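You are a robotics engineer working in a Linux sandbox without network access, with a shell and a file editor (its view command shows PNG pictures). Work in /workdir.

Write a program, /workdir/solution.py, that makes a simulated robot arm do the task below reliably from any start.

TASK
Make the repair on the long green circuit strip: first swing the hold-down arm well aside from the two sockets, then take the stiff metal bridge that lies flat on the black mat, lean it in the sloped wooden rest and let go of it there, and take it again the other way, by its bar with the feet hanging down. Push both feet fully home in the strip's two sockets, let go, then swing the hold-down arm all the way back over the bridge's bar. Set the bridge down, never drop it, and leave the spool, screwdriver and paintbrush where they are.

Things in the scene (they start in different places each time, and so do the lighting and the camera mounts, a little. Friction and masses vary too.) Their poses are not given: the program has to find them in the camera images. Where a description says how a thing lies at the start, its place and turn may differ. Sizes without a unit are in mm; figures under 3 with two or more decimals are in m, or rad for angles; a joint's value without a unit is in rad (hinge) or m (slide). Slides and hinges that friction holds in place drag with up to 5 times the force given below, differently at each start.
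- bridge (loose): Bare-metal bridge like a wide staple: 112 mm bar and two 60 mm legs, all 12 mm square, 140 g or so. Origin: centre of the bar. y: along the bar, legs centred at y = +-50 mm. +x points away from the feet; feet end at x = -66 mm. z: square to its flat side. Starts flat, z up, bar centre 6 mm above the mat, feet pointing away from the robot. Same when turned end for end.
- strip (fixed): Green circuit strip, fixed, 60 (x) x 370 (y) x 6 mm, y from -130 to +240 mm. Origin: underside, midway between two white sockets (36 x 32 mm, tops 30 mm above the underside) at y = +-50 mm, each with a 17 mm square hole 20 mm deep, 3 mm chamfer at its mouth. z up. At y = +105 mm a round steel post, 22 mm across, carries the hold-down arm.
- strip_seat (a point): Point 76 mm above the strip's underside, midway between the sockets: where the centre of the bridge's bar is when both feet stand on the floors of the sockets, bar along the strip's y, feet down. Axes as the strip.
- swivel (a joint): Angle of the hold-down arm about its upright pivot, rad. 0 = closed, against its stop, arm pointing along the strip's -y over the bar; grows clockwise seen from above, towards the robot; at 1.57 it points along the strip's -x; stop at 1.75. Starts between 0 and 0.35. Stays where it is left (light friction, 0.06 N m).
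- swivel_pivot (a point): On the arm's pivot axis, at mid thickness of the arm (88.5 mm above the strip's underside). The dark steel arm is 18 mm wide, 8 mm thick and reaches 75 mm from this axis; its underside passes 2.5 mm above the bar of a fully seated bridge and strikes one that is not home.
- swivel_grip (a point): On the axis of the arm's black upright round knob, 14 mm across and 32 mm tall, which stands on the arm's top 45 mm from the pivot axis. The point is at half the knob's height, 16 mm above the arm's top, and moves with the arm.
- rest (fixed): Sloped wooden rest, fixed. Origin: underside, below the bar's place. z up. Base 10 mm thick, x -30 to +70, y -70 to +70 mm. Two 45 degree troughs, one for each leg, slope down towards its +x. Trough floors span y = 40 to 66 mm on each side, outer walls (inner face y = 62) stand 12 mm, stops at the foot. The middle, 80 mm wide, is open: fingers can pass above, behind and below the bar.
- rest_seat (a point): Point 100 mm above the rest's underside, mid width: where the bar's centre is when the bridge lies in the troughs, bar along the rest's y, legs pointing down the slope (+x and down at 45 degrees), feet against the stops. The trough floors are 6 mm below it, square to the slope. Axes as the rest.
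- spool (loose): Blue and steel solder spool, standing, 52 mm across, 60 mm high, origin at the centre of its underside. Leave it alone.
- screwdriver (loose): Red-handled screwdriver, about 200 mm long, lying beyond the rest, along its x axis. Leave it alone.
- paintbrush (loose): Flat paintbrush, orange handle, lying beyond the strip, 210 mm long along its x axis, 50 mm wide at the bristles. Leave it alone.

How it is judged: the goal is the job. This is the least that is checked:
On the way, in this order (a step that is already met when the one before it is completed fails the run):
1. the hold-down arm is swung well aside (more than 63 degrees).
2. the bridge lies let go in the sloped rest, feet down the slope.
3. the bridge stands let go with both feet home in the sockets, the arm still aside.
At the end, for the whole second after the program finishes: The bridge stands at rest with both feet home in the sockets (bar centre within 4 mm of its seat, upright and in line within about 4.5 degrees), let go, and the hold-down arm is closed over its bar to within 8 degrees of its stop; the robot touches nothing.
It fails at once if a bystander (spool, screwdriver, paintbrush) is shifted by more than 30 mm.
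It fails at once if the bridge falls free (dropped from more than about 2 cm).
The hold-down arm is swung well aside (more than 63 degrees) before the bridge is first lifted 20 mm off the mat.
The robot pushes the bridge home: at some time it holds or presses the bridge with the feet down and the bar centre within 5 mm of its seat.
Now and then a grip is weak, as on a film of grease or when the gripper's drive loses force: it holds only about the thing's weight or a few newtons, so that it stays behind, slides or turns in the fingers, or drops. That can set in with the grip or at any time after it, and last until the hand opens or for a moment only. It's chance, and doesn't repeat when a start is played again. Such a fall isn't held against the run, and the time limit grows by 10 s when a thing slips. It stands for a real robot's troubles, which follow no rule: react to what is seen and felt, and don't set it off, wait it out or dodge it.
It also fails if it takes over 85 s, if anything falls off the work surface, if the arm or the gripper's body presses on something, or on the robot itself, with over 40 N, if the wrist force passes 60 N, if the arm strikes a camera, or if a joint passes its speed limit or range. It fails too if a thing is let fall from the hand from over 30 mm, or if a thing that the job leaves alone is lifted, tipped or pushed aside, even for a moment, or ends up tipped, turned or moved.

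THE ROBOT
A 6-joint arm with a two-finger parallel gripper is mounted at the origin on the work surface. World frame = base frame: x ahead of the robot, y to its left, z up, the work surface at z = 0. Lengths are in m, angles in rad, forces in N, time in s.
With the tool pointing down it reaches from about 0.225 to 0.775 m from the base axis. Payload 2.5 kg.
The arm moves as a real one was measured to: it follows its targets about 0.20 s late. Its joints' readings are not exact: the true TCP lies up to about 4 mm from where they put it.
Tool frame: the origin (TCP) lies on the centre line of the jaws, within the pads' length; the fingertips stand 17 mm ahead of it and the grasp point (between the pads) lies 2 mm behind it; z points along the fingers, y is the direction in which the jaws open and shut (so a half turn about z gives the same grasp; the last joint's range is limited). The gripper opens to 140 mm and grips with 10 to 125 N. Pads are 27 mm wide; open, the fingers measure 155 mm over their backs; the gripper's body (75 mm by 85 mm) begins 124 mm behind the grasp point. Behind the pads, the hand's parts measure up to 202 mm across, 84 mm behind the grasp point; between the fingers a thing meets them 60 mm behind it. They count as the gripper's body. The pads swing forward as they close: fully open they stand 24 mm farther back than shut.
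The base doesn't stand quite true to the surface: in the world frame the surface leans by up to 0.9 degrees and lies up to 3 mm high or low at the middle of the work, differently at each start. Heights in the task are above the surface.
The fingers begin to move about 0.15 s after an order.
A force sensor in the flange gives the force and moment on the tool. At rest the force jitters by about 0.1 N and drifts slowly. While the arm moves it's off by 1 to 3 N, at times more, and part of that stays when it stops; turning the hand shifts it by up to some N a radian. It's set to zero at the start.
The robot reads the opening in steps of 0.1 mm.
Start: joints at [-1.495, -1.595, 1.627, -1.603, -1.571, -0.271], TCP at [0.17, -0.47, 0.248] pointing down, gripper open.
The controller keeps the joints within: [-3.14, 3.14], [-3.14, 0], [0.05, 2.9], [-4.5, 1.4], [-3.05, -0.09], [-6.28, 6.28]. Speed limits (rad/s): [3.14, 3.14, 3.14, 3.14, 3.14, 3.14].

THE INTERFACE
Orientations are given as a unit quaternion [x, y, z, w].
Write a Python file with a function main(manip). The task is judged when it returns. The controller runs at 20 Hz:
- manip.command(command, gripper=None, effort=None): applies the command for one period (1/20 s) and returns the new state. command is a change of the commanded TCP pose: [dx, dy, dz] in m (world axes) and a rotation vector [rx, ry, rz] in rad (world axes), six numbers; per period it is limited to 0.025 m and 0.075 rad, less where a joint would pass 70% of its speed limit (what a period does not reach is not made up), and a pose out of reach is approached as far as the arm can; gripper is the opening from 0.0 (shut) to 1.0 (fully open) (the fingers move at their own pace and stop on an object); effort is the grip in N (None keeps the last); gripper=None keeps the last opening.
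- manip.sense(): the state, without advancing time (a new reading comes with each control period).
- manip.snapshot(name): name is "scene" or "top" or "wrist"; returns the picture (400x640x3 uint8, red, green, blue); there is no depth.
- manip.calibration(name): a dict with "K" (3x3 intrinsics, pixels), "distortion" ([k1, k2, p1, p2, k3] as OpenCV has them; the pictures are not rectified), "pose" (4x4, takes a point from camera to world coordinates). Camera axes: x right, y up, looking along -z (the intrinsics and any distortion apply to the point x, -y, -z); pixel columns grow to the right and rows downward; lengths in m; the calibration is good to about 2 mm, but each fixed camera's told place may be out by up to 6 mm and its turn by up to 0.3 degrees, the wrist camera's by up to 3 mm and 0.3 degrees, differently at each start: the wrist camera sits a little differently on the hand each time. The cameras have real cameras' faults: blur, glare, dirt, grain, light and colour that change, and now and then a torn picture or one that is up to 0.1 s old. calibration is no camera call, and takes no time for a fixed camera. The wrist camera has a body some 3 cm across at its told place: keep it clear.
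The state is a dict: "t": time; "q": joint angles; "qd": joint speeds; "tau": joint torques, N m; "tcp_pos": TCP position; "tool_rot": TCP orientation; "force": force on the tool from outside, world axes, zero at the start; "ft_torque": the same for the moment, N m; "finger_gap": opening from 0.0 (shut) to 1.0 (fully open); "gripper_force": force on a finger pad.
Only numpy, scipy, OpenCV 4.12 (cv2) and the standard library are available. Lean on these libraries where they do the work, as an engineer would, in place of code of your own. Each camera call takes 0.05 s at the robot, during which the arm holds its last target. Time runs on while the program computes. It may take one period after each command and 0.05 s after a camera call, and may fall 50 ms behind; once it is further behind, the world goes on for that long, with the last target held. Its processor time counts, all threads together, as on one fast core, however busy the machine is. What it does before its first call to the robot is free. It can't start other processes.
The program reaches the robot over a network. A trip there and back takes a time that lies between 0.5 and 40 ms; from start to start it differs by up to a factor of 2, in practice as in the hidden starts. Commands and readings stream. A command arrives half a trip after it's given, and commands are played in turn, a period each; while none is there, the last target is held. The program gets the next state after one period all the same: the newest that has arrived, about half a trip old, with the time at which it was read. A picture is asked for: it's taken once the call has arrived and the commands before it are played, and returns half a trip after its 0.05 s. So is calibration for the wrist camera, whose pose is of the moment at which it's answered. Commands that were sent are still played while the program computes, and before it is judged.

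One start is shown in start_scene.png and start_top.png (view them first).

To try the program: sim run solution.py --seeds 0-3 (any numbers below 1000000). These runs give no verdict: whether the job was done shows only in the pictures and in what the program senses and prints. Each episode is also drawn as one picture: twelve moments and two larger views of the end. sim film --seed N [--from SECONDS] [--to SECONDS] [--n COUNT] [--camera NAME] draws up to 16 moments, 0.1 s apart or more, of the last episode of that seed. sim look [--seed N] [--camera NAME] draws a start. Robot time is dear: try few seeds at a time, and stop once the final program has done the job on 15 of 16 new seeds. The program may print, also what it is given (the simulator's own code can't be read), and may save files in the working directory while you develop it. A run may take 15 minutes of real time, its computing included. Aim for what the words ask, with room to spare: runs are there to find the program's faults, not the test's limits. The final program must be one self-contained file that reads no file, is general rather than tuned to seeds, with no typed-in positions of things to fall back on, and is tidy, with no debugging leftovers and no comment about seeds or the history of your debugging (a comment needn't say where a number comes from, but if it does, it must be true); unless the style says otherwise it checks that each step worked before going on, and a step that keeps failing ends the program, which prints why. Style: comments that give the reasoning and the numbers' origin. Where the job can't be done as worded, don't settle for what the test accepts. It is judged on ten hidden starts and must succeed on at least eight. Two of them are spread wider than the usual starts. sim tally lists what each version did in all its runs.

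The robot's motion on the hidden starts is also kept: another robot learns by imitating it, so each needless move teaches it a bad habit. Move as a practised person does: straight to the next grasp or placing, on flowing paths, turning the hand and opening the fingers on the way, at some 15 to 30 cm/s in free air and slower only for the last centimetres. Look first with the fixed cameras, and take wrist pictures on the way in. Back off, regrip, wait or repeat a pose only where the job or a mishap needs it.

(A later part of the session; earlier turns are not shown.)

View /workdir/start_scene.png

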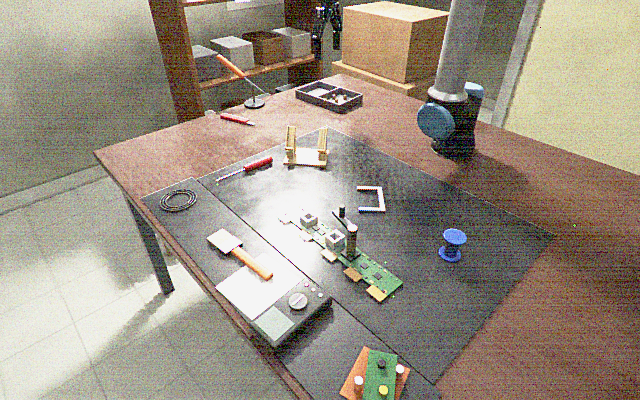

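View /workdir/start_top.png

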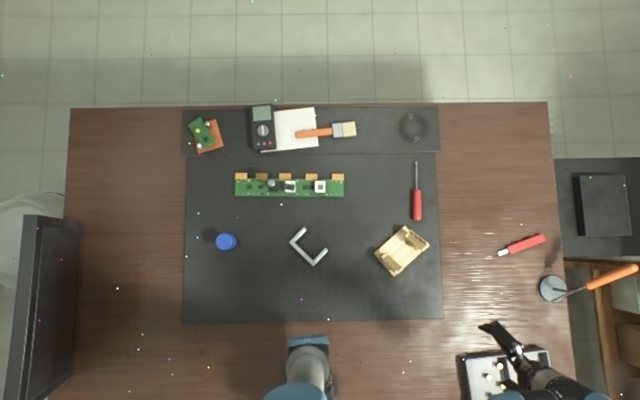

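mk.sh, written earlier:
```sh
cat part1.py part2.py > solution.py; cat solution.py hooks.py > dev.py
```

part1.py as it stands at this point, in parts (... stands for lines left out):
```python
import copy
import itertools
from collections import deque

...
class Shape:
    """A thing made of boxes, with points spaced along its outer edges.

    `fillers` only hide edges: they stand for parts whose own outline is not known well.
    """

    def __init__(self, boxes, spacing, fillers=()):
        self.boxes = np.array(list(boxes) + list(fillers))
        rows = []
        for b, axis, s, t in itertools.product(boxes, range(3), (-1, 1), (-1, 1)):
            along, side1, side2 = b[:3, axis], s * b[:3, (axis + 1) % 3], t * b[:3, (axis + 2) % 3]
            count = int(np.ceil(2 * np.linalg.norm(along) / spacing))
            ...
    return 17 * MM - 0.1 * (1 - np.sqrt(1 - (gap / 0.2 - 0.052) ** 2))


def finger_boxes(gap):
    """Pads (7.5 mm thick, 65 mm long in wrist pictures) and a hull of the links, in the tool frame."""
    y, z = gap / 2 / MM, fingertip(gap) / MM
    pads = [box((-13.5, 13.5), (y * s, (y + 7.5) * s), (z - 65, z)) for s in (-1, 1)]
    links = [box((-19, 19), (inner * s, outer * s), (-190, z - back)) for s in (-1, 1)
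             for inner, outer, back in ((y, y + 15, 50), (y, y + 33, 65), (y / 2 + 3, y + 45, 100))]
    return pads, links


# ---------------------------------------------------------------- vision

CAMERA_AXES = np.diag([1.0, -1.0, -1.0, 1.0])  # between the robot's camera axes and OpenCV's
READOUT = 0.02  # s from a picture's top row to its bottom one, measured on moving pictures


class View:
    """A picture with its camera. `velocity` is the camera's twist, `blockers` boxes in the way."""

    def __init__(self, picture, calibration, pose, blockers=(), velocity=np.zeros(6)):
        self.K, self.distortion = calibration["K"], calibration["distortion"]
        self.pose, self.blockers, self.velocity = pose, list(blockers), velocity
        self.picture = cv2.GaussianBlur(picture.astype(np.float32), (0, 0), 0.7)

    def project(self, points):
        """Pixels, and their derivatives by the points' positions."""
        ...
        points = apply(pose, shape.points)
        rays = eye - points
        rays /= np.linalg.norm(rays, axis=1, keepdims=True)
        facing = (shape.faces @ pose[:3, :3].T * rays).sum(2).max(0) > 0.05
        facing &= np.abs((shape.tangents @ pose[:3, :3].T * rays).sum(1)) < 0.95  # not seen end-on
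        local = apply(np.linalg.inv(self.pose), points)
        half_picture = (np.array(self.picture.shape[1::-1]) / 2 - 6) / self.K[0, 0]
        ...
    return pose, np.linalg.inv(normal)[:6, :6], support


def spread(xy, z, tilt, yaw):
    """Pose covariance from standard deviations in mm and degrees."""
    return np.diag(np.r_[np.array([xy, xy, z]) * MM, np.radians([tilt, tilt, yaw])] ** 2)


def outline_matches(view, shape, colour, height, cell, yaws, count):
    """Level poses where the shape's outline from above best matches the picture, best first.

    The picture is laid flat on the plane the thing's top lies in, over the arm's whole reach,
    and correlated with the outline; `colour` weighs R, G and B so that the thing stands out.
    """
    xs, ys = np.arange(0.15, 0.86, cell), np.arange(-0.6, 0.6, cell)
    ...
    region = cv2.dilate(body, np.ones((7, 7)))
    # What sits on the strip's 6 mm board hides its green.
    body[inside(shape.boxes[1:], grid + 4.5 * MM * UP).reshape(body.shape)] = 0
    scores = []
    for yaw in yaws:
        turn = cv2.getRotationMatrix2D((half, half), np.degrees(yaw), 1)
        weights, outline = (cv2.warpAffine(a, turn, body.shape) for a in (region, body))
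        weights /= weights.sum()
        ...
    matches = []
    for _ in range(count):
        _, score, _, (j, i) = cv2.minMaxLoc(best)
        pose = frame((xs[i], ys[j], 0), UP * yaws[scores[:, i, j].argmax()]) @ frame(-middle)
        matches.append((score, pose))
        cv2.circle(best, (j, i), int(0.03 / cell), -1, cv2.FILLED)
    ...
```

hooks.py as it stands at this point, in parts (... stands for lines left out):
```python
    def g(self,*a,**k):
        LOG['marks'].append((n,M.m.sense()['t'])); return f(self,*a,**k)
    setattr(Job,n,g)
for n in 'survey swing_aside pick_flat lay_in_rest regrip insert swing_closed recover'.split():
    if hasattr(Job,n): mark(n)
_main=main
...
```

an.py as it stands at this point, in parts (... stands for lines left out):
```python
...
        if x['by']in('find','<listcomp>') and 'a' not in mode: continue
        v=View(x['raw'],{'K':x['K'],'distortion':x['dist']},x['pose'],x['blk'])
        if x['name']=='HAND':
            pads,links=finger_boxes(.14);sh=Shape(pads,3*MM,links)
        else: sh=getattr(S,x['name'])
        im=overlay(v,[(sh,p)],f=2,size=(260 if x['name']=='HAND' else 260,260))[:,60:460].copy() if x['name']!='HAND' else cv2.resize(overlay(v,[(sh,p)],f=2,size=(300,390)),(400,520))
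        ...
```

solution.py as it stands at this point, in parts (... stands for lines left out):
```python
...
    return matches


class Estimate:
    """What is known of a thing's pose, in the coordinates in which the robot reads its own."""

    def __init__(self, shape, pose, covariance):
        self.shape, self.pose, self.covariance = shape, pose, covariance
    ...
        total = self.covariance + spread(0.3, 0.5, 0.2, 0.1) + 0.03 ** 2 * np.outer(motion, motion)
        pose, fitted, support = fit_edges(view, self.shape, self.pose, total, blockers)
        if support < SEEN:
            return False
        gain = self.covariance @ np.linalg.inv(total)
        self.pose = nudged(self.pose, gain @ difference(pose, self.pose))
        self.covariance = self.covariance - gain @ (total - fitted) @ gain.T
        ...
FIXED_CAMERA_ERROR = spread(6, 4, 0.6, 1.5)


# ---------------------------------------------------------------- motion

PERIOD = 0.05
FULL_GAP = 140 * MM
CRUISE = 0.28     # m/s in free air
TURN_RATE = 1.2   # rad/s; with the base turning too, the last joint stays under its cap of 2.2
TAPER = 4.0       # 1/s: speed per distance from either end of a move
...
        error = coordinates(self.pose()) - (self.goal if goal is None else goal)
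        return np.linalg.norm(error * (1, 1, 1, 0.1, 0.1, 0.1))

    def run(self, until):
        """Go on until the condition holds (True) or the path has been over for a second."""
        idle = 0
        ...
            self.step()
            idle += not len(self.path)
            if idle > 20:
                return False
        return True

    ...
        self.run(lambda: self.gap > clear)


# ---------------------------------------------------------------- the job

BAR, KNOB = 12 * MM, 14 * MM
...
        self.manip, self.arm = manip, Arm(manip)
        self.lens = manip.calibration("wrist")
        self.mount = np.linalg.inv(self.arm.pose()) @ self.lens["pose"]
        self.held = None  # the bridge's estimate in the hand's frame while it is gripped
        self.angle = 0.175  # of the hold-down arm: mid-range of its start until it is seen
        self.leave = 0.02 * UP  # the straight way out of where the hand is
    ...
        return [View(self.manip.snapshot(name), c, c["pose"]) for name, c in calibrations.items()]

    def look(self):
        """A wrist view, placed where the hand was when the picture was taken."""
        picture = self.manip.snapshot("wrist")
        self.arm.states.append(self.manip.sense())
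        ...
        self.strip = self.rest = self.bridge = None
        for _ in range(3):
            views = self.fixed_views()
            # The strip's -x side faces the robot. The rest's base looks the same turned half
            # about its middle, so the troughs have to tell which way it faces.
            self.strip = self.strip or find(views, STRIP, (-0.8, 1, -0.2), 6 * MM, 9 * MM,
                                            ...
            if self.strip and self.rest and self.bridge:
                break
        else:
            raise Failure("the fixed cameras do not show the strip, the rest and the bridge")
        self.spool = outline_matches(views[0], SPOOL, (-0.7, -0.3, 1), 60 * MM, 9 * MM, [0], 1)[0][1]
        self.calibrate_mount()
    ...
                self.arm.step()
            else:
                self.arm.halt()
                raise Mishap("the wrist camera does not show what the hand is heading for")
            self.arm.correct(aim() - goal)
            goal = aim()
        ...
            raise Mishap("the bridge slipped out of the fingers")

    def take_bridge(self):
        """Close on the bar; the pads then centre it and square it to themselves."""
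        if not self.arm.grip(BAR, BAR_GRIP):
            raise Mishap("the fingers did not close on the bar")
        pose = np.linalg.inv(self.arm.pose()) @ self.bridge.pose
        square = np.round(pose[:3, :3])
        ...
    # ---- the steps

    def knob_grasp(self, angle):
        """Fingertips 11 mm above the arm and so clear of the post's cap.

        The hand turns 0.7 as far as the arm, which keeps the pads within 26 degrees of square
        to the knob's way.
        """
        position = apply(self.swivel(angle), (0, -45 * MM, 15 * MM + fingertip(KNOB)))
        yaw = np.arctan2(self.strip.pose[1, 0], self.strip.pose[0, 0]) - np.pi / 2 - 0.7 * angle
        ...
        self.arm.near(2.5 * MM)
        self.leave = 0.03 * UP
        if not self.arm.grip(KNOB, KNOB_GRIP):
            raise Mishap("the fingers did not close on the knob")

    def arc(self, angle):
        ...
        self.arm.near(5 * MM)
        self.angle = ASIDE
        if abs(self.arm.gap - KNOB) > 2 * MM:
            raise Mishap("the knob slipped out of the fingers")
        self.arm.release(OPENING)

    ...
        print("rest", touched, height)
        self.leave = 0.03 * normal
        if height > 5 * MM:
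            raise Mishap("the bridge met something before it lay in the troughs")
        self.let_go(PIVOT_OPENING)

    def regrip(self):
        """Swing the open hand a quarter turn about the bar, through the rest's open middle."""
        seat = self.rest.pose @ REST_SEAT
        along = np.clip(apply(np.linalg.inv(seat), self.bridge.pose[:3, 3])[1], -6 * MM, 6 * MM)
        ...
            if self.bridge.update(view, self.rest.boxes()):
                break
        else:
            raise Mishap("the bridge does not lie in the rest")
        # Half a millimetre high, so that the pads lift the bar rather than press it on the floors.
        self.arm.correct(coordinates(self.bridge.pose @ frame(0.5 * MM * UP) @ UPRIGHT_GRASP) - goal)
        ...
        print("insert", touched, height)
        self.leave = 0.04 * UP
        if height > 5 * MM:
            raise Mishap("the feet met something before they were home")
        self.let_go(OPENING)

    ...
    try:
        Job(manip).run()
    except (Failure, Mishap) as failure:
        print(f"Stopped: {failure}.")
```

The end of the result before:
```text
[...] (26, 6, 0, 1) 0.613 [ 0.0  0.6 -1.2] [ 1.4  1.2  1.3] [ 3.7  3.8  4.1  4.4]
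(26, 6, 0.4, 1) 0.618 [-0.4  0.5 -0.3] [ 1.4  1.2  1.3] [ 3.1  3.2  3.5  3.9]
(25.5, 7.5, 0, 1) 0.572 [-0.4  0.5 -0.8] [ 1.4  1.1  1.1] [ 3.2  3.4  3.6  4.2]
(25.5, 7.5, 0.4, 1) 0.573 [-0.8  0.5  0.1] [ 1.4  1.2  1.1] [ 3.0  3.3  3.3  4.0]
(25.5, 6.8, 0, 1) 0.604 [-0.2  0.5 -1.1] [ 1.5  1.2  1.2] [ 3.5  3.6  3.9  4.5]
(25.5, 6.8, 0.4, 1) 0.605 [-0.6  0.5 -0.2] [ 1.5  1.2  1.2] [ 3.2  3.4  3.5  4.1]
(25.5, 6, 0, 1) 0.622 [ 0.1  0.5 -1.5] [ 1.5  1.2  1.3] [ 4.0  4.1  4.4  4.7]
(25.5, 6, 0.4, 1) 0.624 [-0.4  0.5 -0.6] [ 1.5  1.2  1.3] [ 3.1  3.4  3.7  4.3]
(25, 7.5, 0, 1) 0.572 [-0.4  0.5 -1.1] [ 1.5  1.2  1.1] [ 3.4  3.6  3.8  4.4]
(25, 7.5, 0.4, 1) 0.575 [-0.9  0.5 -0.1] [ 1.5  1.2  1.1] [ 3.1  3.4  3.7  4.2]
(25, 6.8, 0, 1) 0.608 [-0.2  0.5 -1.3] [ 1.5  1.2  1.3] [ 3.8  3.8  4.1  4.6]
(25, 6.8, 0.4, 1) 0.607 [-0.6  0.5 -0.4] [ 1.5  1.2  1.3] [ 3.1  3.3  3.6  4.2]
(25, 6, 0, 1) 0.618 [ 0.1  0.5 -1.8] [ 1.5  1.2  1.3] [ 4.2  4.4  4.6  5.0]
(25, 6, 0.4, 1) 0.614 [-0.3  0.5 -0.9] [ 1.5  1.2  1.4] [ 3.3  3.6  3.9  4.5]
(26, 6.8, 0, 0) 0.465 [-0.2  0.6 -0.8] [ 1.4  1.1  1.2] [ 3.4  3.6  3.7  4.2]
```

```bash
cd /workdir; python3 - <<'E'
s=open('part1.py').read()
s=s.replace('''    `fillers` only hide edges: they stand for parts whose own outline is not known well.
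    """

    def __init__(self, boxes, spacing, fillers=()):
        self.boxes = np.array(list(boxes) + list(fillers))
''','''    `fillers` only hide edges: they stand for parts whose own outline is not known well.
    Of a `rounded` thing only the silhouette shows.
    """

    def __init__(self, boxes, spacing, fillers=(), rounded=False):
        self.boxes, self.rounded = np.array(list(boxes) + list(fillers)), rounded
''')
s=s.replace('''        facing = (shape.faces @ pose[:3, :3].T * rays).sum(2).max(0) > 0.05
''','''        fronts = (shape.faces @ pose[:3, :3].T * rays).sum(2) > 0.05
        facing = fronts[0] ^ fronts[1] if shape.rounded else fronts[0] | fronts[1]
''')
s=s.replace('''        self.picture = cv2.GaussianBlur(picture.astype(np.float32), (0, 0), 0.7)
''','''        # Haze and dim light flatten the edges; stretching the range lets one threshold serve.
        dark, light = np.percentile(picture[::8, ::8], (2, 98))
        gain = np.float32(np.clip(160 / (light - dark + 1), 1, 2.5))
        self.picture = cv2.GaussianBlur(picture * gain, (0, 0), 0.7)
''')
a=s.index("def finger_boxes");b=s.index("# ---------------------------------------------------------------- vision")
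s=s[:a]+'''def finger_boxes(gap):
    """The two pads, then a hull of the links behind them, in the tool frame.

    The hull follows the stated widths (155 mm over the open pads, 202 mm over the links).
    """
    y, z = gap / 2 / MM, fingertip(gap) / MM
    return np.array(
        [box((-13.5, 13.5), (y * s, (y + 7.5) * s), (z - 65, z)) for s in (-1, 1)]
        + [box((-19, 19), (inner * s, outer * s), (-190, z - back)) for s in (-1, 1)
           for inner, outer, back in ((y, y + 15, 50), (y, y + 33, 65), (y / 2 + 3, y + 45, 100))])


FULL_GAP = 140 * MM
# The open pads as the wrist camera shows them: their rounded edges make them look a little
# smaller than stated. Sizes fitted to 30 pictures.
OPEN_PADS = Shape(
    [box((-13, 13), (70.4 * s, 76.4 * s), (-65, 0), frame(fingertip(FULL_GAP) * UP)) for s in (-1, 1)],
    2 * MM, fillers=finger_boxes(FULL_GAP)[2:], rounded=True)


'''+s[b:]
open('part1.py','w').write(s)

s=open('part2.py').read()
head=s[:s.index("# ---------------------------------------------------------------- motion")]
motion=s[s.index("# ---------------------------------------------------------------- motion"):s.index("# ---------------------------------------------------------------- the job")]
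motion=motion.replace("FULL_GAP = 140 * MM\n","")
a=motion.index("    def run(self, until)")
motion=motion[:a]+'''    def run(self, until, patience=20):
        """Go on until the condition holds (True) or the path has been over for so many periods."""
        idle = 0
        while not until():
            if idle >= patience:
                return False
            idle += not len(self.path)
            self.step()
        return True

    def near(self, distance, goal=None):
        if not self.run(lambda: self.remaining(goal) < distance):
            self.halt()
            raise Mishap("the hand does not get where it was sent")

    def feel(self, direction):
        """Finish the path, but halt (True) on meeting 5 N against the direction, or 15 N from anywhere.

        5 N is clear of the sensor's 1 to 3 N of error in motion. Its offset changes with the
        hand's turn, so the force is counted from here on.
        """
        offset = np.median([s["force"] for s in list(self.states)[-5:]], axis=0)

        def resisted():
            force = self.state["force"] - offset
            return -force @ direction > 5 or np.linalg.norm(force) > 15

        self.run(lambda: resisted() or self.remaining() < 1 * MM, patience=11)
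        if resisted():
            self.halt()
        return resisted()

    def holds(self, width):
        """Whether the shut fingers stand on that width; the pads give by up to 2 mm."""
        return -3.5 * MM < self.gap - width < 1 * MM

    def grip(self, effort):
        """Close the fingers and wait until they have stopped."""
        self.opening, self.effort = 0.0, effort
        for count in range(25):
            self.step()
            stopped = count > 3 and self.states[-2]["finger_gap"] - self.state["finger_gap"] < 0.002
            if stopped or self.state["gripper_force"] > 0.8 * effort:
                break

    def release(self, opening):
        """Open the fingers. They start 0.15 s late and the arm 0.2 s, so the next move may follow."""
        self.watch, self.opening = None, opening
        self.step()
        self.step()


'''
open('part2.py','w').write(head.split("def find(")[0].replace("            return False\n        gain","            return False\n        gain")+'''def best_fit(view, shape, guesses, covariance, blockers=()):
    """(pose, support) of the guess that fits the view best."""
    fits = [fit_edges(view, shape, guess, covariance, blockers) for guess in guesses]
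    return max(((pose, support) for pose, _, support in fits), key=lambda fit: fit[1])


def find(views, shape, colour, height, cell, yaws, variants=(np.eye(4),)):
    """A level thing's estimate from the fixed cameras, or None.

    Outline matches from one view after the other, each in all its `variants`, are fitted to the
    edges in every view. Match and support add up to about 1.4 for the real thing.
    """
    best, best_total = None, 0.85
    for number, view in enumerate(views):
        for score, match in outline_matches(view, shape, colour, height, cell, yaws, 2):
            for variant in variants if score > 0.35 else ():
                fits = [fit_edges(v, shape, match @ variant, spread(7, 2, 0.3, 4)) for v in views]
                total = score + np.mean([support for _, _, support in fits])
                if total > best_total:
                    best, best_total = Estimate(shape, fits[number][0], FIXED_CAMERA_ERROR), total
            if best_total > 1.15:
                return best
    return best


'''+motion)
s=open('part2.py').read()
s=s.replace("\n\nclass Estimate:",'''

SEEN = 0.33  # support: in test pictures true fits reached 0.4 to 0.8, false ones mostly under 0.3
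# Told camera place (6 mm) and turn (0.3 degrees at 1.2 m), joint readings (4 mm), table height
# (3 mm) and lean (0.9 degrees), all taken together as standard deviations.
FIXED_CAMERA_ERROR = spread(6, 4, 0.6, 1.5)


class Estimate:''',1)
open('part2.py','w').write(s)
s=open('part1.py').read()
s=s.replace("    scores = []\n    for yaw in yaws:\n        turn = cv2.getRotationMatrix2D((half, half), np.degrees(yaw), 1)","    scores = []\n    for yaw in yaws:\n        turn = cv2.getRotationMatrix2D((half, half), float(yaw), 1)").replace("UP * yaws[scores[:, i, j].argmax()])","UP * np.radians(yaws[scores[:, i, j].argmax()]))").replace("        pose = frame((xs[i], ys[j], 0), UP * np.radians(yaws[scores[:, i, j].argmax()])) @ frame(-middle)\n        matches.append((score, pose))","        yaw = np.radians(yaws[scores[:, i, j].argmax()])\n        matches.append((score, frame((xs[i], ys[j], 0), yaw * UP) @ frame(-middle)))")
s=s.replace("and correlated with the outline; `colour` weighs R, G and B so that the thing stands out.","and correlated with the outline at each of the `yaws` (degrees); `colour` weighs R, G and B\n    so that the thing stands out.")
s=s.replace('''def spread(xy, z, tilt, yaw):
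    """Pose covariance from standard deviations in mm and degrees."""
    return np.diag(np.r_[np.array([xy, xy, z]) * MM, np.radians([tilt, tilt, yaw])] ** 2)
''','''def spread_along(pose, shifts, turns):
    """Pose covariance from standard deviations along and about a pose's axes, in mm and degrees."""
    axes = np.kron(np.eye(2), pose[:3, :3])
    return axes * np.r_[np.multiply(shifts, MM), np.radians(turns)] ** 2 @ axes.T


def spread(xy, z, tilt, yaw):
    return spread_along(np.eye(4), (xy, xy, z), (tilt, tilt, yaw))
''')
s=s.replace("import copy\n","")
open('part1.py','w').write(s)
E
cat > part3.py <<'E'
# ---------------------------------------------------------------- the job

BAR, KNOB = 12 * MM, 14 * MM
OPENING = 36 * MM        # 11 mm to spare each side, and narrow enough to work beside the strip
WIDE_OPENING = 50 * MM   # for turning about the bar, whose diagonal is 17 mm
BAR_GRIP = 20.0          # N: ample for 140 g, yet in a jam the bar slides before 60 N is reached
KNOB_GRIP = 10.0         # N: the pads push the knob, which has to turn and slide between them
ASIDE = 1.5              # rad: far past the 1.1 asked for and well short of the stop at 1.75
PICTURE_AGE = 0.06       # s before the reading that comes with it, measured on moving pictures
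TRIES = 6

END_FOR_END = frame(rotvec=(np.pi, 0, 0))  # leaves the bridge looking the same
ACROSS_BAR = frame(rotvec=np.pi / 2 * UP) @ END_FOR_END
# The hand in the bridge's frame, jaws across the bar. Flat grasp: square to the flat side, the
# fingertips 3.5 mm above the mat. Upright grasp: along the legs, the bar at the grasp point.
FLAT_GRASP = frame((fingertip(BAR) - 2.5 * MM) * UP) @ ACROSS_BAR
UPRIGHT_GRASP = frame((-2 * MM, 0, 0), (0, np.pi / 2, 0)) @ ACROSS_BAR

BRIDGE_OUTLINE = (BRIDGE, (0.3, 0.4, 0.3), BAR, 6 * MM, np.arange(0, 360, 15))
LYING = frame(BAR / 2 * UP)


def hand_points(gap):
    """Points on the hand as far back as it can come near things on the mat."""
    points = Shape(finger_boxes(gap), 25 * MM).points
    return points[points[:, 2] > -0.15]


OPEN_HAND, SHUT_HAND = hand_points(OPENING), hand_points(BAR)


def same_way_round(pose, seat):
    """The bridge's pose, turned end for end if that brings it nearer the seat's."""
    return pose if pose[:3, 1] @ seat[:3, 1] > 0 else pose @ END_FOR_END


def lies_at(pose, seat, distance, degrees):
    error = difference(same_way_round(pose, seat), seat)
    return np.linalg.norm(error[:3]) < distance and np.linalg.norm(error[3:]) < np.radians(degrees)


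class Job:
    def __init__(self, manip):
        self.manip, self.arm = manip, Arm(manip)
        self.lens = manip.calibration("wrist")
        self.mount = np.linalg.inv(self.arm.pose()) @ self.lens["pose"]
        self.strip = self.rest = self.bridge = self.spool = None
        self.held = None     # the bridge's estimate in the hand's frame while it is gripped
        self.leaned = False  # whether the bridge has been seen lying in the rest
        self.angle = 0.175   # of the hold-down arm: the middle of its starting range until seen
        self.leave = np.zeros(3)  # the straight way out of where the hand is

    # ---- seeing

    def fixed_views(self):
        calibrations = {name: self.manip.calibration(name) for name in ("top", "scene")}
        return [View(self.manip.snapshot(name), c, c["pose"]) for name, c in calibrations.items()]

    def look(self):
        """A wrist view, placed where the hand was when the picture was taken."""
        picture = self.manip.snapshot("wrist")
        self.arm.states.append(self.manip.sense())
        time = self.arm.state["t"] - PICTURE_AGE
        before, hand, after = (self.arm.pose(time + dt) for dt in (-0.05, 0, 0.05))
        return View(picture, self.lens, hand @ self.mount, hand @ finger_boxes(self.arm.gap),
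                    difference(after @ self.mount, before @ self.mount) / 0.1)

    def look_for(self, see):
        """Take pictures until see() is content; one may be torn or dazzled, three in a row hardly."""
        for _ in range(3):
            if see(self.look()):
                return True
            self.arm.step()
        return False

    def calibrate_mount(self):
        """The open pads show where the wrist camera really sits, which is told only to 3 mm."""
        fits = []
        while len(fits) < 3 and not any(support > 0.4 for _, _, support in fits):
            view = View(self.manip.snapshot("wrist"), self.lens, self.mount)
            fits.append(fit_edges(view, OPEN_PADS, np.eye(4), spread(1.7, 1.7, 0.15, 0.15)))
        self.mount = np.linalg.inv(max(fits, key=lambda fit: fit[2])[0]) @ self.mount

    def survey(self):
        for _ in range(3):
            views = self.fixed_views()
            # The strip's -x side faces the robot. The rest's base looks the same turned half
            # about its middle, so the troughs have to tell which way it faces.
            self.strip = self.strip or find(views, STRIP, (-0.8, 1, -0.2), 6 * MM, 9 * MM,
                                            np.arange(-50, 51, 5))
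            self.rest = self.rest or find(views, REST, (0.7, 0.7, -1), 10 * MM, 9 * MM,
                                          np.arange(0, 180, 12),
                                          [np.eye(4), frame((40 * MM, 0, 0), np.pi * UP)])
            self.bridge = self.bridge or find(views, *BRIDGE_OUTLINE, [LYING])
            if self.strip and self.rest and self.bridge:
                break
        else:
            raise Failure("the fixed cameras do not show the strip, the rest and the bridge")
        (_, self.spool), = outline_matches(views[0], SPOOL, (-0.7, -0.3, 1), 60 * MM, 9 * MM, [0], 1)
        self.calibrate_mount()

    def swivel(self, angle):
        return self.strip.pose @ frame((0, 105 * MM, 88.5 * MM), -angle * UP)

    def fixtures(self):
        """Boxes of everything near the hand's paths but the bridge."""
        return np.array([*self.strip.boxes(), *self.rest.boxes(), *self.spool @ SPOOL.boxes,
                         *self.swivel(self.angle) @ SWIVEL.boxes])

    def see_fixture(self, fixture, view):
        """Refine the strip's or the rest's pose, around whatever hides a part of it."""
        bridge = view.pose @ np.linalg.inv(self.mount) @ self.held.pose if self.held else self.bridge.pose
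        seen = fixture.update(view, [*bridge @ BRIDGE.boxes, *self.swivel(self.angle) @ SWIVEL.boxes])
        self.arm.step()  # a fit takes much of a period, and the hand is to keep moving
        return seen

    def see_swivel(self, view, guesses):
        pose, support = best_fit(view, SWIVEL, map(self.swivel, guesses), spread(0.5, 0.5, 0.1, 7))
        if support > SEEN:
            self.angle = 0.8 - difference(pose, self.swivel(0.8))[5]
        return support > SEEN

    def from_hand(self, view):
        """The same wrist view in the hand's frame, where the held bridge stands still."""
        view = copy.copy(view)
        view.pose, view.velocity, view.blockers = self.mount, np.zeros(6), finger_boxes(self.arm.gap)
        return view

    def see_held(self, view):
        """Follow the bridge in the hand: it may have slid or swung between the pads."""
        self.held.covariance = self.held.covariance + spread_along(np.eye(4), (1.5, 0, 3), (0, 1.2, 0))
        return self.held.update(self.from_hand(view))

    # ---- moving

    def route(self, goal, run_in):
        """The lowest of a few arcs to the goal that keeps hand and load 12 mm from everything.

        It leaves straight along self.leave and arrives straight against `run_in`. Near its two
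        ends the hand is meant to be close to things, so only the middle is checked.
        """
        start, obstacles, points = self.arm.goal, self.fixtures(), OPEN_HAND
        if self.held:
            points = np.vstack([SHUT_HAND, apply(self.held.pose, BRIDGE.points[::9])])
        else:
            obstacles = np.vstack([obstacles, self.bridge.boxes()])
        away = -0.06 * self.strip.pose[:3, 0]  # out from under the hold-down arm
        best, best_margin = None, -1
        for rise, drop, lean in ((0, 0, 0), (0.03, 0.015, 0), (0.06, 0.03, 0), (0.10, 0.05, 0),
                                 (0.06, 0.03, 1), (0.15, 0.09, 0), (0.15, 0.09, 1)):
            path = curve(start, shifted(start, 0.4 * self.leave),
                         shifted(start, 1.6 * self.leave + rise * UP + lean * away),
                         shifted(goal, 1.6 * run_in + drop * UP), shifted(goal, 0.4 * run_in), goal)
            gone = distances(path)
            skip = min(0.045, gone[-1] / 2)
            count = 2 + int((gone[-1] - 2 * skip) / 0.015)
            stations = path[np.searchsorted(gone, np.linspace(skip, gone[-1] - skip, count))]
            turns = orientation(stations).as_matrix().transpose(0, 2, 1)
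            swept = (points @ turns + stations[:, None, :3]).reshape(-1, 3)
            swept = swept[swept[:, 2] < 0.15]  # nothing on the mat is taller
            # The mat counts as 15 mm high, for the flat things that lie on it.
            margin = min(clearance(obstacles, swept).min(initial=1), swept[:, 2].min(initial=1) - 0.015)
            if margin > best_margin:
                best, best_margin = path, margin
            if margin > 12 * MM:
                break
        return best

    def approach(self, aim, run_in, see, looks, last=0.03, overtravel=0.0):
        """Head for aim(), correcting it by wrist pictures taken at the given distances from it.

        The path ends at speed `last` and may creep on past the aim. Returns the aim as it stands
        after the last picture, while the hand is still on its way.
        """
        goal = aim()
        self.arm.follow(timed(self.route(goal, run_in), last=last))
        beyond = np.arange(CREEP * PERIOD, overtravel, CREEP * PERIOD)[:, None]
        self.arm.follow(goal - beyond * np.r_[run_in / np.linalg.norm(run_in), 0, 0, 0])
        self.leave = 0.02 * UP
        seen = False
        for distance in looks:
            self.arm.near(distance, goal)
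            if distance == looks[-1] and not seen:
                seen = self.look_for(see)
            else:
                seen |= see(self.look())
            self.arm.correct(aim() - goal)
            goal = aim()
        if not seen:
            self.arm.halt()
            raise Mishap("the wrist camera does not show what the hand is heading for")
        self.leave = run_in
        return goal

    def back_off(self):
        way = np.linspace(self.arm.goal, shifted(self.arm.goal, self.leave), 20)
        self.arm.follow(timed(way))
        self.leave = np.zeros(3)
        self.arm.near(2 * MM)

    def overlook(self, position):
        """Bring the wrist camera, upright, some 0.4 m above a place that is ahead of the fingers."""
        yaw = self.arm.goal[3]
        goal = np.r_[position[:2] - 0.05 * np.array([np.cos(yaw), np.sin(yaw)]), 0.19, yaw, 0, 0]
        start = self.arm.goal
        self.arm.follow(timed(curve(start, shifted(start, self.leave),
                                    np.r_[start[:2], 0.19, start[3:]], goal)))
        self.leave = np.zeros(3)
        self.arm.near(0.03)
        self.arm.opening = 0.7 * FULL_GAP  # out of the picture's middle
        self.arm.near(2 * MM)

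    # ---- the hold-down arm

    def knob_grasp(self, angle):
        """Fingertips 11 mm above the arm and so clear of the post's cap.

        The hand turns 0.7 as far as the arm, which keeps the pads within 26 degrees of square
        to the knob's way.
        """
        position = apply(self.swivel(angle), (0, -45 * MM, 15 * MM + fingertip(KNOB)))
        yaw = np.arctan2(self.strip.pose[1, 0], self.strip.pose[0, 0]) - np.pi / 2 - 0.7 * angle
        return np.r_[position, yaw, 0, 0]

    def take_knob(self):
        self.arm.near(3 * MM)
        self.arm.grip(KNOB_GRIP)
        if not self.arm.holds(KNOB):
            raise Mishap("the fingers did not close on the knob")

    def swing(self, angle, **speeds):
        arc = np.array([self.knob_grasp(a) for a in np.linspace(self.angle, angle, 25)])
        self.arm.follow(timed(arc, **speeds))
        self.angle = angle

    def swing_aside(self):
        def see(view):
            seen = self.see_fixture(self.strip, view)
            if seen:
                self.see_swivel(view, [self.angle])
            return seen

        self.arm.opening = OPENING
        self.approach(lambda: self.knob_grasp(self.angle), 0.03 * UP, see, (0.12, 0.05))
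        self.take_knob()
        self.swing(ASIDE)
        self.arm.near(5 * MM)
        if not self.arm.holds(KNOB):  # with the knob still between the pads, the arm is aside
            raise Mishap("the knob slipped out of the fingers")
        self.arm.release(OPENING)

    def swing_closed(self):
        self.arm.opening = OPENING
        self.arm.follow(timed(self.route(self.knob_grasp(self.angle), 0.03 * UP)))
        self.leave = 0.03 * UP
        self.take_knob()
        # The fingers and the stop give by about 3 mm in all before the force shows.
        self.swing(-0.02, last=1.5 * CREEP)
        self.swing(-0.13, first=CREEP, last=CREEP)
        self.arm.near(12 * MM, self.knob_grasp(0))
        self.arm.feel(self.strip.pose[:3, 0])
        self.arm.release(OPENING)
        self.leave, self.angle = 0.05 * UP, 0.0
        self.back_off()
        if not self.look_for(lambda view: self.see_fixture(self.strip, view) and self.see_swivel(view, [0])):
            raise Mishap("the hold-down arm does not show over the bar")
        if self.angle > np.radians(5):
            raise Mishap("the hold-down arm stopped short")

    def find_swivel(self):
        self.arm.release(OPENING)
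        self.overlook(self.swivel(0)[:3, 3])
        self.strip.covariance = self.strip.covariance + spread(3, 1, 0.2, 0.5)
        self.look_for(lambda view: self.see_fixture(self.strip, view)
                      and self.see_swivel(view, np.arange(0, 1.8, 0.2)))

    # ---- the bridge

    def take_bridge(self):
        """Close on the bar; the pads then centre it and square it to themselves."""
        self.arm.grip(BAR_GRIP)
        if not self.arm.holds(BAR):
            raise Mishap("the fingers did not close on the bar")
        pose = np.linalg.inv(self.arm.pose()) @ self.bridge.pose
        square = np.round(pose[:3, :3])
        pitch = Rotation.from_matrix(pose[:3, :3] @ square.T).as_rotvec()[1]
        pose[:3, :3], pose[1, 3] = frame(rotvec=(0, pitch, 0))[:3, :3] @ square, 0
        self.held = Estimate(BRIDGE, pose, spread_along(np.eye(4), (1, 0.2, 1), (0.3, 0.5, 0.2)))
        self.arm.watch = self.watch_grip

    def watch_grip(self):
        if not self.arm.holds(BAR):
            self.arm.brake()
            raise Mishap("the bridge slipped in the fingers")
        if np.linalg.norm(self.arm.state["force"]) > 30:
            self.arm.halt()
            raise Mishap("the bridge ran into something")

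    def let_go(self, opening):
        self.bridge = Estimate(BRIDGE, self.arm.pose() @ self.held.pose, spread(2, 2, 1, 1))
        self.held = None
        self.arm.release(opening)

    def pick(self):
        """Take the bridge wherever it is, by the grasp that comes most nearly from above."""
        pose, obstacles = self.bridge.pose, self.fixtures()
        in_rest = lies_at(pose, self.rest.pose @ REST_SEAT, 0.01, 10)
        self.leaned |= in_rest
        if in_rest or pose[2, 0] > abs(pose[2, 2]):
            grasp = UPRIGHT_GRASP
            self.bridge.pose = same_way_round(pose, self.strip.pose @ STRIP_SEAT if not in_rest
                                              else self.rest.pose @ REST_SEAT)
        else:
            grasp = FLAT_GRASP
            self.bridge.pose = pose if pose[2, 2] > 0 else pose @ END_FOR_END
        out = -(self.bridge.pose @ grasp)[:3, 2]

        def room(option):
            points = apply(self.bridge.pose @ option, OPEN_HAND)
            column = np.vstack([points + height * out for height in (0, 0.015, 0.03)])
            return min(clearance(obstacles, column).min(), 8 * MM)

        def aim():
            # On a bridge that lies askew the lower pad must not come down on the mat.
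            hand = self.bridge.pose @ grasp
            lowest = apply(hand, OPEN_HAND)[:, 2].min() - apply(self.bridge.pose, BRIDGE.points)[:, 2].min()
            return shifted(coordinates(hand), max(0, 2.5 * MM - lowest) * out)

        # The middle of the bar unless something stands in the way; 16 mm off it the fingers
        # still pass between the troughs with 10 mm to spare.
        grasp = max((frame((0, y * MM, 0)) @ grasp for y in (0, 8, -8, 16, -16)), key=room)
        self.arm.opening = OPENING
        self.approach(aim, 0.03 * out, lambda view: self.bridge.update(view, obstacles),
                      (0.11, 0.04), last=0.015)
        self.leave = 0.025 * UP
        if self.arm.feel(-out):
            self.arm.follow([shifted(self.arm.goal, 2 * MM * out)])  # off whatever it touched
            self.arm.near(1 * MM)
        self.take_bridge()

    def carry(self, fixture, seat, out, looks):
        """Bring the bridge to a seat on a fixture and lower it until it touches.

        `out` is the straight way out of the seat. Returns how far short of the seat it stopped.
        """
        def aim():
            return coordinates(fixture.pose @ seat @ np.linalg.inv(self.held.pose))

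        def see(view):
            seen = self.see_fixture(fixture, view)
            held.append(self.see_held(view))
            return seen and any(held)

        held = []
        goal = self.approach(aim, 0.04 * out, see, looks, last=CREEP, overtravel=7 * MM)
        self.arm.near(0.03, goal)
        touched = self.arm.feel(-out)
        print("touch", touched, (self.arm.state["tcp_pos"] - goal[:3]) @ out)
        return (self.arm.state["tcp_pos"] - goal[:3]) @ out

    def lay_in_rest(self):
        # The feet stay 1.5 mm short of the stops, as the jaws cannot give in that direction.
        seat = REST_SEAT @ frame((1.5 * MM, 0, 0))
        short = self.carry(self.rest, seat, (self.rest.pose @ seat)[:3, 2], (0.11, 0.045))
        if short > 8 * MM:  # on the 10 mm stops or the 12 mm walls
            raise Mishap("the bridge met something before it lay in the troughs")
        self.let_go(WIDE_OPENING)

    def regrip(self):
        """Swing the open hand a quarter turn about the bar, through the rest's open middle."""
        along = apply(np.linalg.inv(self.rest.pose @ REST_SEAT), self.bridge.pose[:3, 3])[1]
        lying = REST_SEAT @ frame((0, along, 0))

        def aim():
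            # Half a millimetre high, so that the pads lift the bar rather than press it down.
            return coordinates(self.bridge.pose @ frame(0.5 * MM * UP) @ UPRIGHT_GRASP)

        def see(view):
            self.see_fixture(self.rest, view)
            pose = self.rest.pose @ lying
            self.bridge = Estimate(BRIDGE, pose, spread_along(pose, (1, 2, 0.5), (0.2, 0.2, 0.5)))
            return self.bridge.update(view, self.rest.boxes())

        self.bridge.pose = self.rest.pose @ lying
        goal = aim()
        self.arm.follow(timed(np.linspace(self.arm.goal, goal, 40)))
        self.leave = -0.03 * hand_pose(goal)[:3, 2]
        self.arm.near(0.017)
        # The joint readings' error turns with the hand, so the rest seems to have moved a little.
        self.rest.covariance = self.rest.covariance + spread(2, 2, 0.3, 0.3)
        if not self.look_for(see):
            raise Mishap("the bridge does not lie in the rest")
        self.arm.correct(aim() - goal)
        self.arm.near(2 * MM)
        self.take_bridge()
        self.leaned, self.leave = True, 0.025 * UP

    def see_home(self, view):
        """Whether the bridge stands in the sockets. Stuck at their mouths it is 17 mm too high."""
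        seat = self.strip.pose @ STRIP_SEAT
        pose, support = best_fit(view, BRIDGE, [seat], spread_along(seat, (5, 2, 2), (1, 2, 1.5)),
                                 self.fixtures())
        error = np.abs(difference(pose, seat))
        return support > SEEN and error[2] < 7 * MM and error[:2].max() < 4.5 * MM

    def insert(self):
        self.strip.covariance = self.strip.covariance + spread(0.7, 0.7, 0.1, 0.1)
        short = self.carry(self.strip, STRIP_SEAT, UP, (0.13, 0.06))
        if short > 11 * MM:  # the chamfers begin 17 mm above the floors
            raise Mishap("the feet met something before they were home")
        self.let_go(OPENING)
        self.arm.step()
        if not self.look_for(self.see_home):
            raise Mishap("the bridge does not stand home in the sockets")

    def feet_down(self):
        """Whether the bridge is held with its legs along the fingers."""
        return self.held.pose[2, 0] < -0.7

    def seat_bridge(self):
        if not self.held:
            self.pick()
        if not (self.leaned and self.feet_down()):
            self.lay_in_rest()
            self.regrip()
        self.insert()

    def find_in_hand(self, view):
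        """Find the bridge between the pads again; its square bar may have rolled a quarter turn."""
        rolls = [self.held.pose @ frame(rotvec=(0, roll, 0)) for roll in (0, np.pi / 2, -np.pi / 2)]
        pose, support = best_fit(self.from_hand(view), BRIDGE, rolls,
                                 spread_along(np.eye(4), (6, 0.3, 8), (2, 8, 0.3)))
        if support > SEEN:
            self.held = Estimate(BRIDGE, pose, spread_along(np.eye(4), (1, 0.2, 1), (0.3, 0.5, 0.2)))
        return support > SEEN

    def find_bridge(self):
        """Find the bridge after it was lost: where it last was, or else wherever it fell."""
        def at_last_place(view):
            pose, support = best_fit(view, BRIDGE, [self.bridge.pose], spread(4, 2, 2, 4), self.fixtures())
            self.bridge = Estimate(BRIDGE, pose, spread(2, 2, 1, 1)) if support > 0.55 else self.bridge
            return support > 0.55

        def anywhere(view):
            guesses = [match @ LYING for _, match in outline_matches(view, *BRIDGE_OUTLINE, 4)]
            level = [*guesses, self.rest.pose @ REST_SEAT, self.strip.pose @ STRIP_SEAT]
            pose, support = best_fit(view, BRIDGE, level, spread(5, 3, 2, 5), self.fixtures())
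            if support > 0.45:
                self.bridge = Estimate(BRIDGE, pose, spread(2, 3, 2, 1))
            return support > 0.45

        place = self.arm.state["tcp_pos"]
        self.arm.release(WIDE_OPENING)
        self.arm.near(5 * MM)
        if at_last_place(self.look()):
            return
        self.overlook(place)
        if self.look_for(anywhere):
            return
        far = find(self.fixed_views(), *BRIDGE_OUTLINE, [LYING])
        if not far:
            raise Mishap("no camera shows where the bridge fell")
        self.bridge = far

    def mend_bridge(self):
        self.arm.watch = None
        if self.held:
            # A bar that rolls in the pads soon either settles on another face or falls.
            self.arm.run(lambda: self.arm.gap < BAR / 2, patience=8)
            if self.arm.holds(BAR):
                self.back_off()
                self.strip.covariance = self.strip.covariance + spread(2, 2, 0.2, 0.3)
                self.rest.covariance = self.rest.covariance + spread(2, 2, 0.2, 0.3)
                self.look_for(self.find_in_hand)
            if self.arm.gap > BAR / 2:
                self.arm.watch = self.watch_grip
                return
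            self.held = None
        self.find_bridge()

    # ---- the whole

    def attempt(self, step, mend):
        for count in range(TRIES):
            try:
                if count:
                    mend()
                return step()
            except Mishap as mishap:
                print(f"{self.arm.state['t']:.1f} s: {mishap}.")
        raise Failure(f"{step.__name__.replace('_', ' ')} went wrong {TRIES} times")

    def run(self):
        self.survey()
        self.attempt(self.swing_aside, self.find_swivel)
        self.attempt(self.seat_bridge, self.mend_bridge)
        self.attempt(self.swing_closed, self.find_swivel)
        if not self.look_for(self.see_home):
            raise Failure("the bridge does not show home under the closed arm")
        print(f"Done: the bridge is home and the arm {abs(np.degrees(self.angle)):.1f} degrees from its stop.")


def main(manip):
    try:
        Job(manip).run()
    except Failure as failure:
        print(f"Stopped: {failure}.")
E
sed -i 's/^import itertools/import copy\nimport itertools/' part1.py
sed -i 's/part2.py >/part2.py part3.py >/' mk.sh
sed -i "s/'survey swing_aside pick_flat lay_in_rest regrip insert swing_closed recover'/'survey swing_aside pick lay_in_rest regrip insert swing_closed mend_bridge find_swivel'/" hooks.py
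sed -i "s/pads,links=finger_boxes(.14);sh=Shape(pads,3\*MM,links)/sh=OPEN_PADS/" an.py
sh mk.sh; sim run dev.py --seeds 2-4
```

```text
seed 2: ran (24.46 s, 0.28 s of it while the program computed)
  peaks (forces smoothed over 0.04 s; joint_speed as a share of its limit): {'wrist_N': 30.81, 'joint_speed': 0.59}
  printed:
    touch True -0.002822705933366738
    touch True 0.0018531964649700083
    Done: the bridge is home and the arm 0.8 degrees from its stop.
    data/r_2146815.pkl survey@0.0 swing_aside@0.6 pick@6.1 lay_in_rest@8.8 regrip@12.4 insert@14.7 swing_closed@17.8
seed 3: ran (23.87 s, 0.27 s of it while the program computed)
  peaks (forces smoothed over 0.04 s; joint_speed as a share of its limit): {'wrist_N': 26.31, 'joint_speed': 0.56}
  printed:
    touch True -0.002629031433569926
    touch True 0.0007312447845356368
    Done: the bridge is home and the arm 0.4 degrees from its stop.
    data/r_2146790.pkl survey@0.0 swing_aside@0.5 pick@5.8 lay_in_rest@8.5 regrip@11.6 insert@14.2 swing_closed@17.3
seed 4: ran (37.85 s, 0.37 s of it while the program computed)
  peaks (forces smoothed over 0.04 s; joint_speed as a share of its limit): {'wrist_N': 29.34, 'joint_speed': 0.68}
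  printed:
    touch True 0.005239570529809801
    touch True 0.0017754328016301724
    22.4 s: the hand does not get where it was sent.
    24.4 s: the hand does not get where it was sent.
    28.4 s: the hand does not get where it was sent.
    30.4 s: the hand does not get where it was sent.
    34.5 s: the hand does not get where it was sent.
    36.5 s: the hand does not get where it was sent.
    Stopped: g went wrong 6 times.
    data/r_2147012.pkl survey@0.0 swing_aside@0.5 pick@5.8 lay_in_rest@8.5 regrip@11.0 insert@13.5 swing_closed@16.3 find_swivel@22.4 find_swivel@24.4 swing_closed@24.7 find_swivel@28.4 find_swivel@30.4 swing_closed@30.7 find_swivel@34.5
seed 2 drawn, picture: /workdir/pics/film_9_2.png
seed 3 drawn, picture: /workdir/pics/film_9_3.png
seed 4 drawn, picture: /workdir/pics/film_9_4.png
3 run
```

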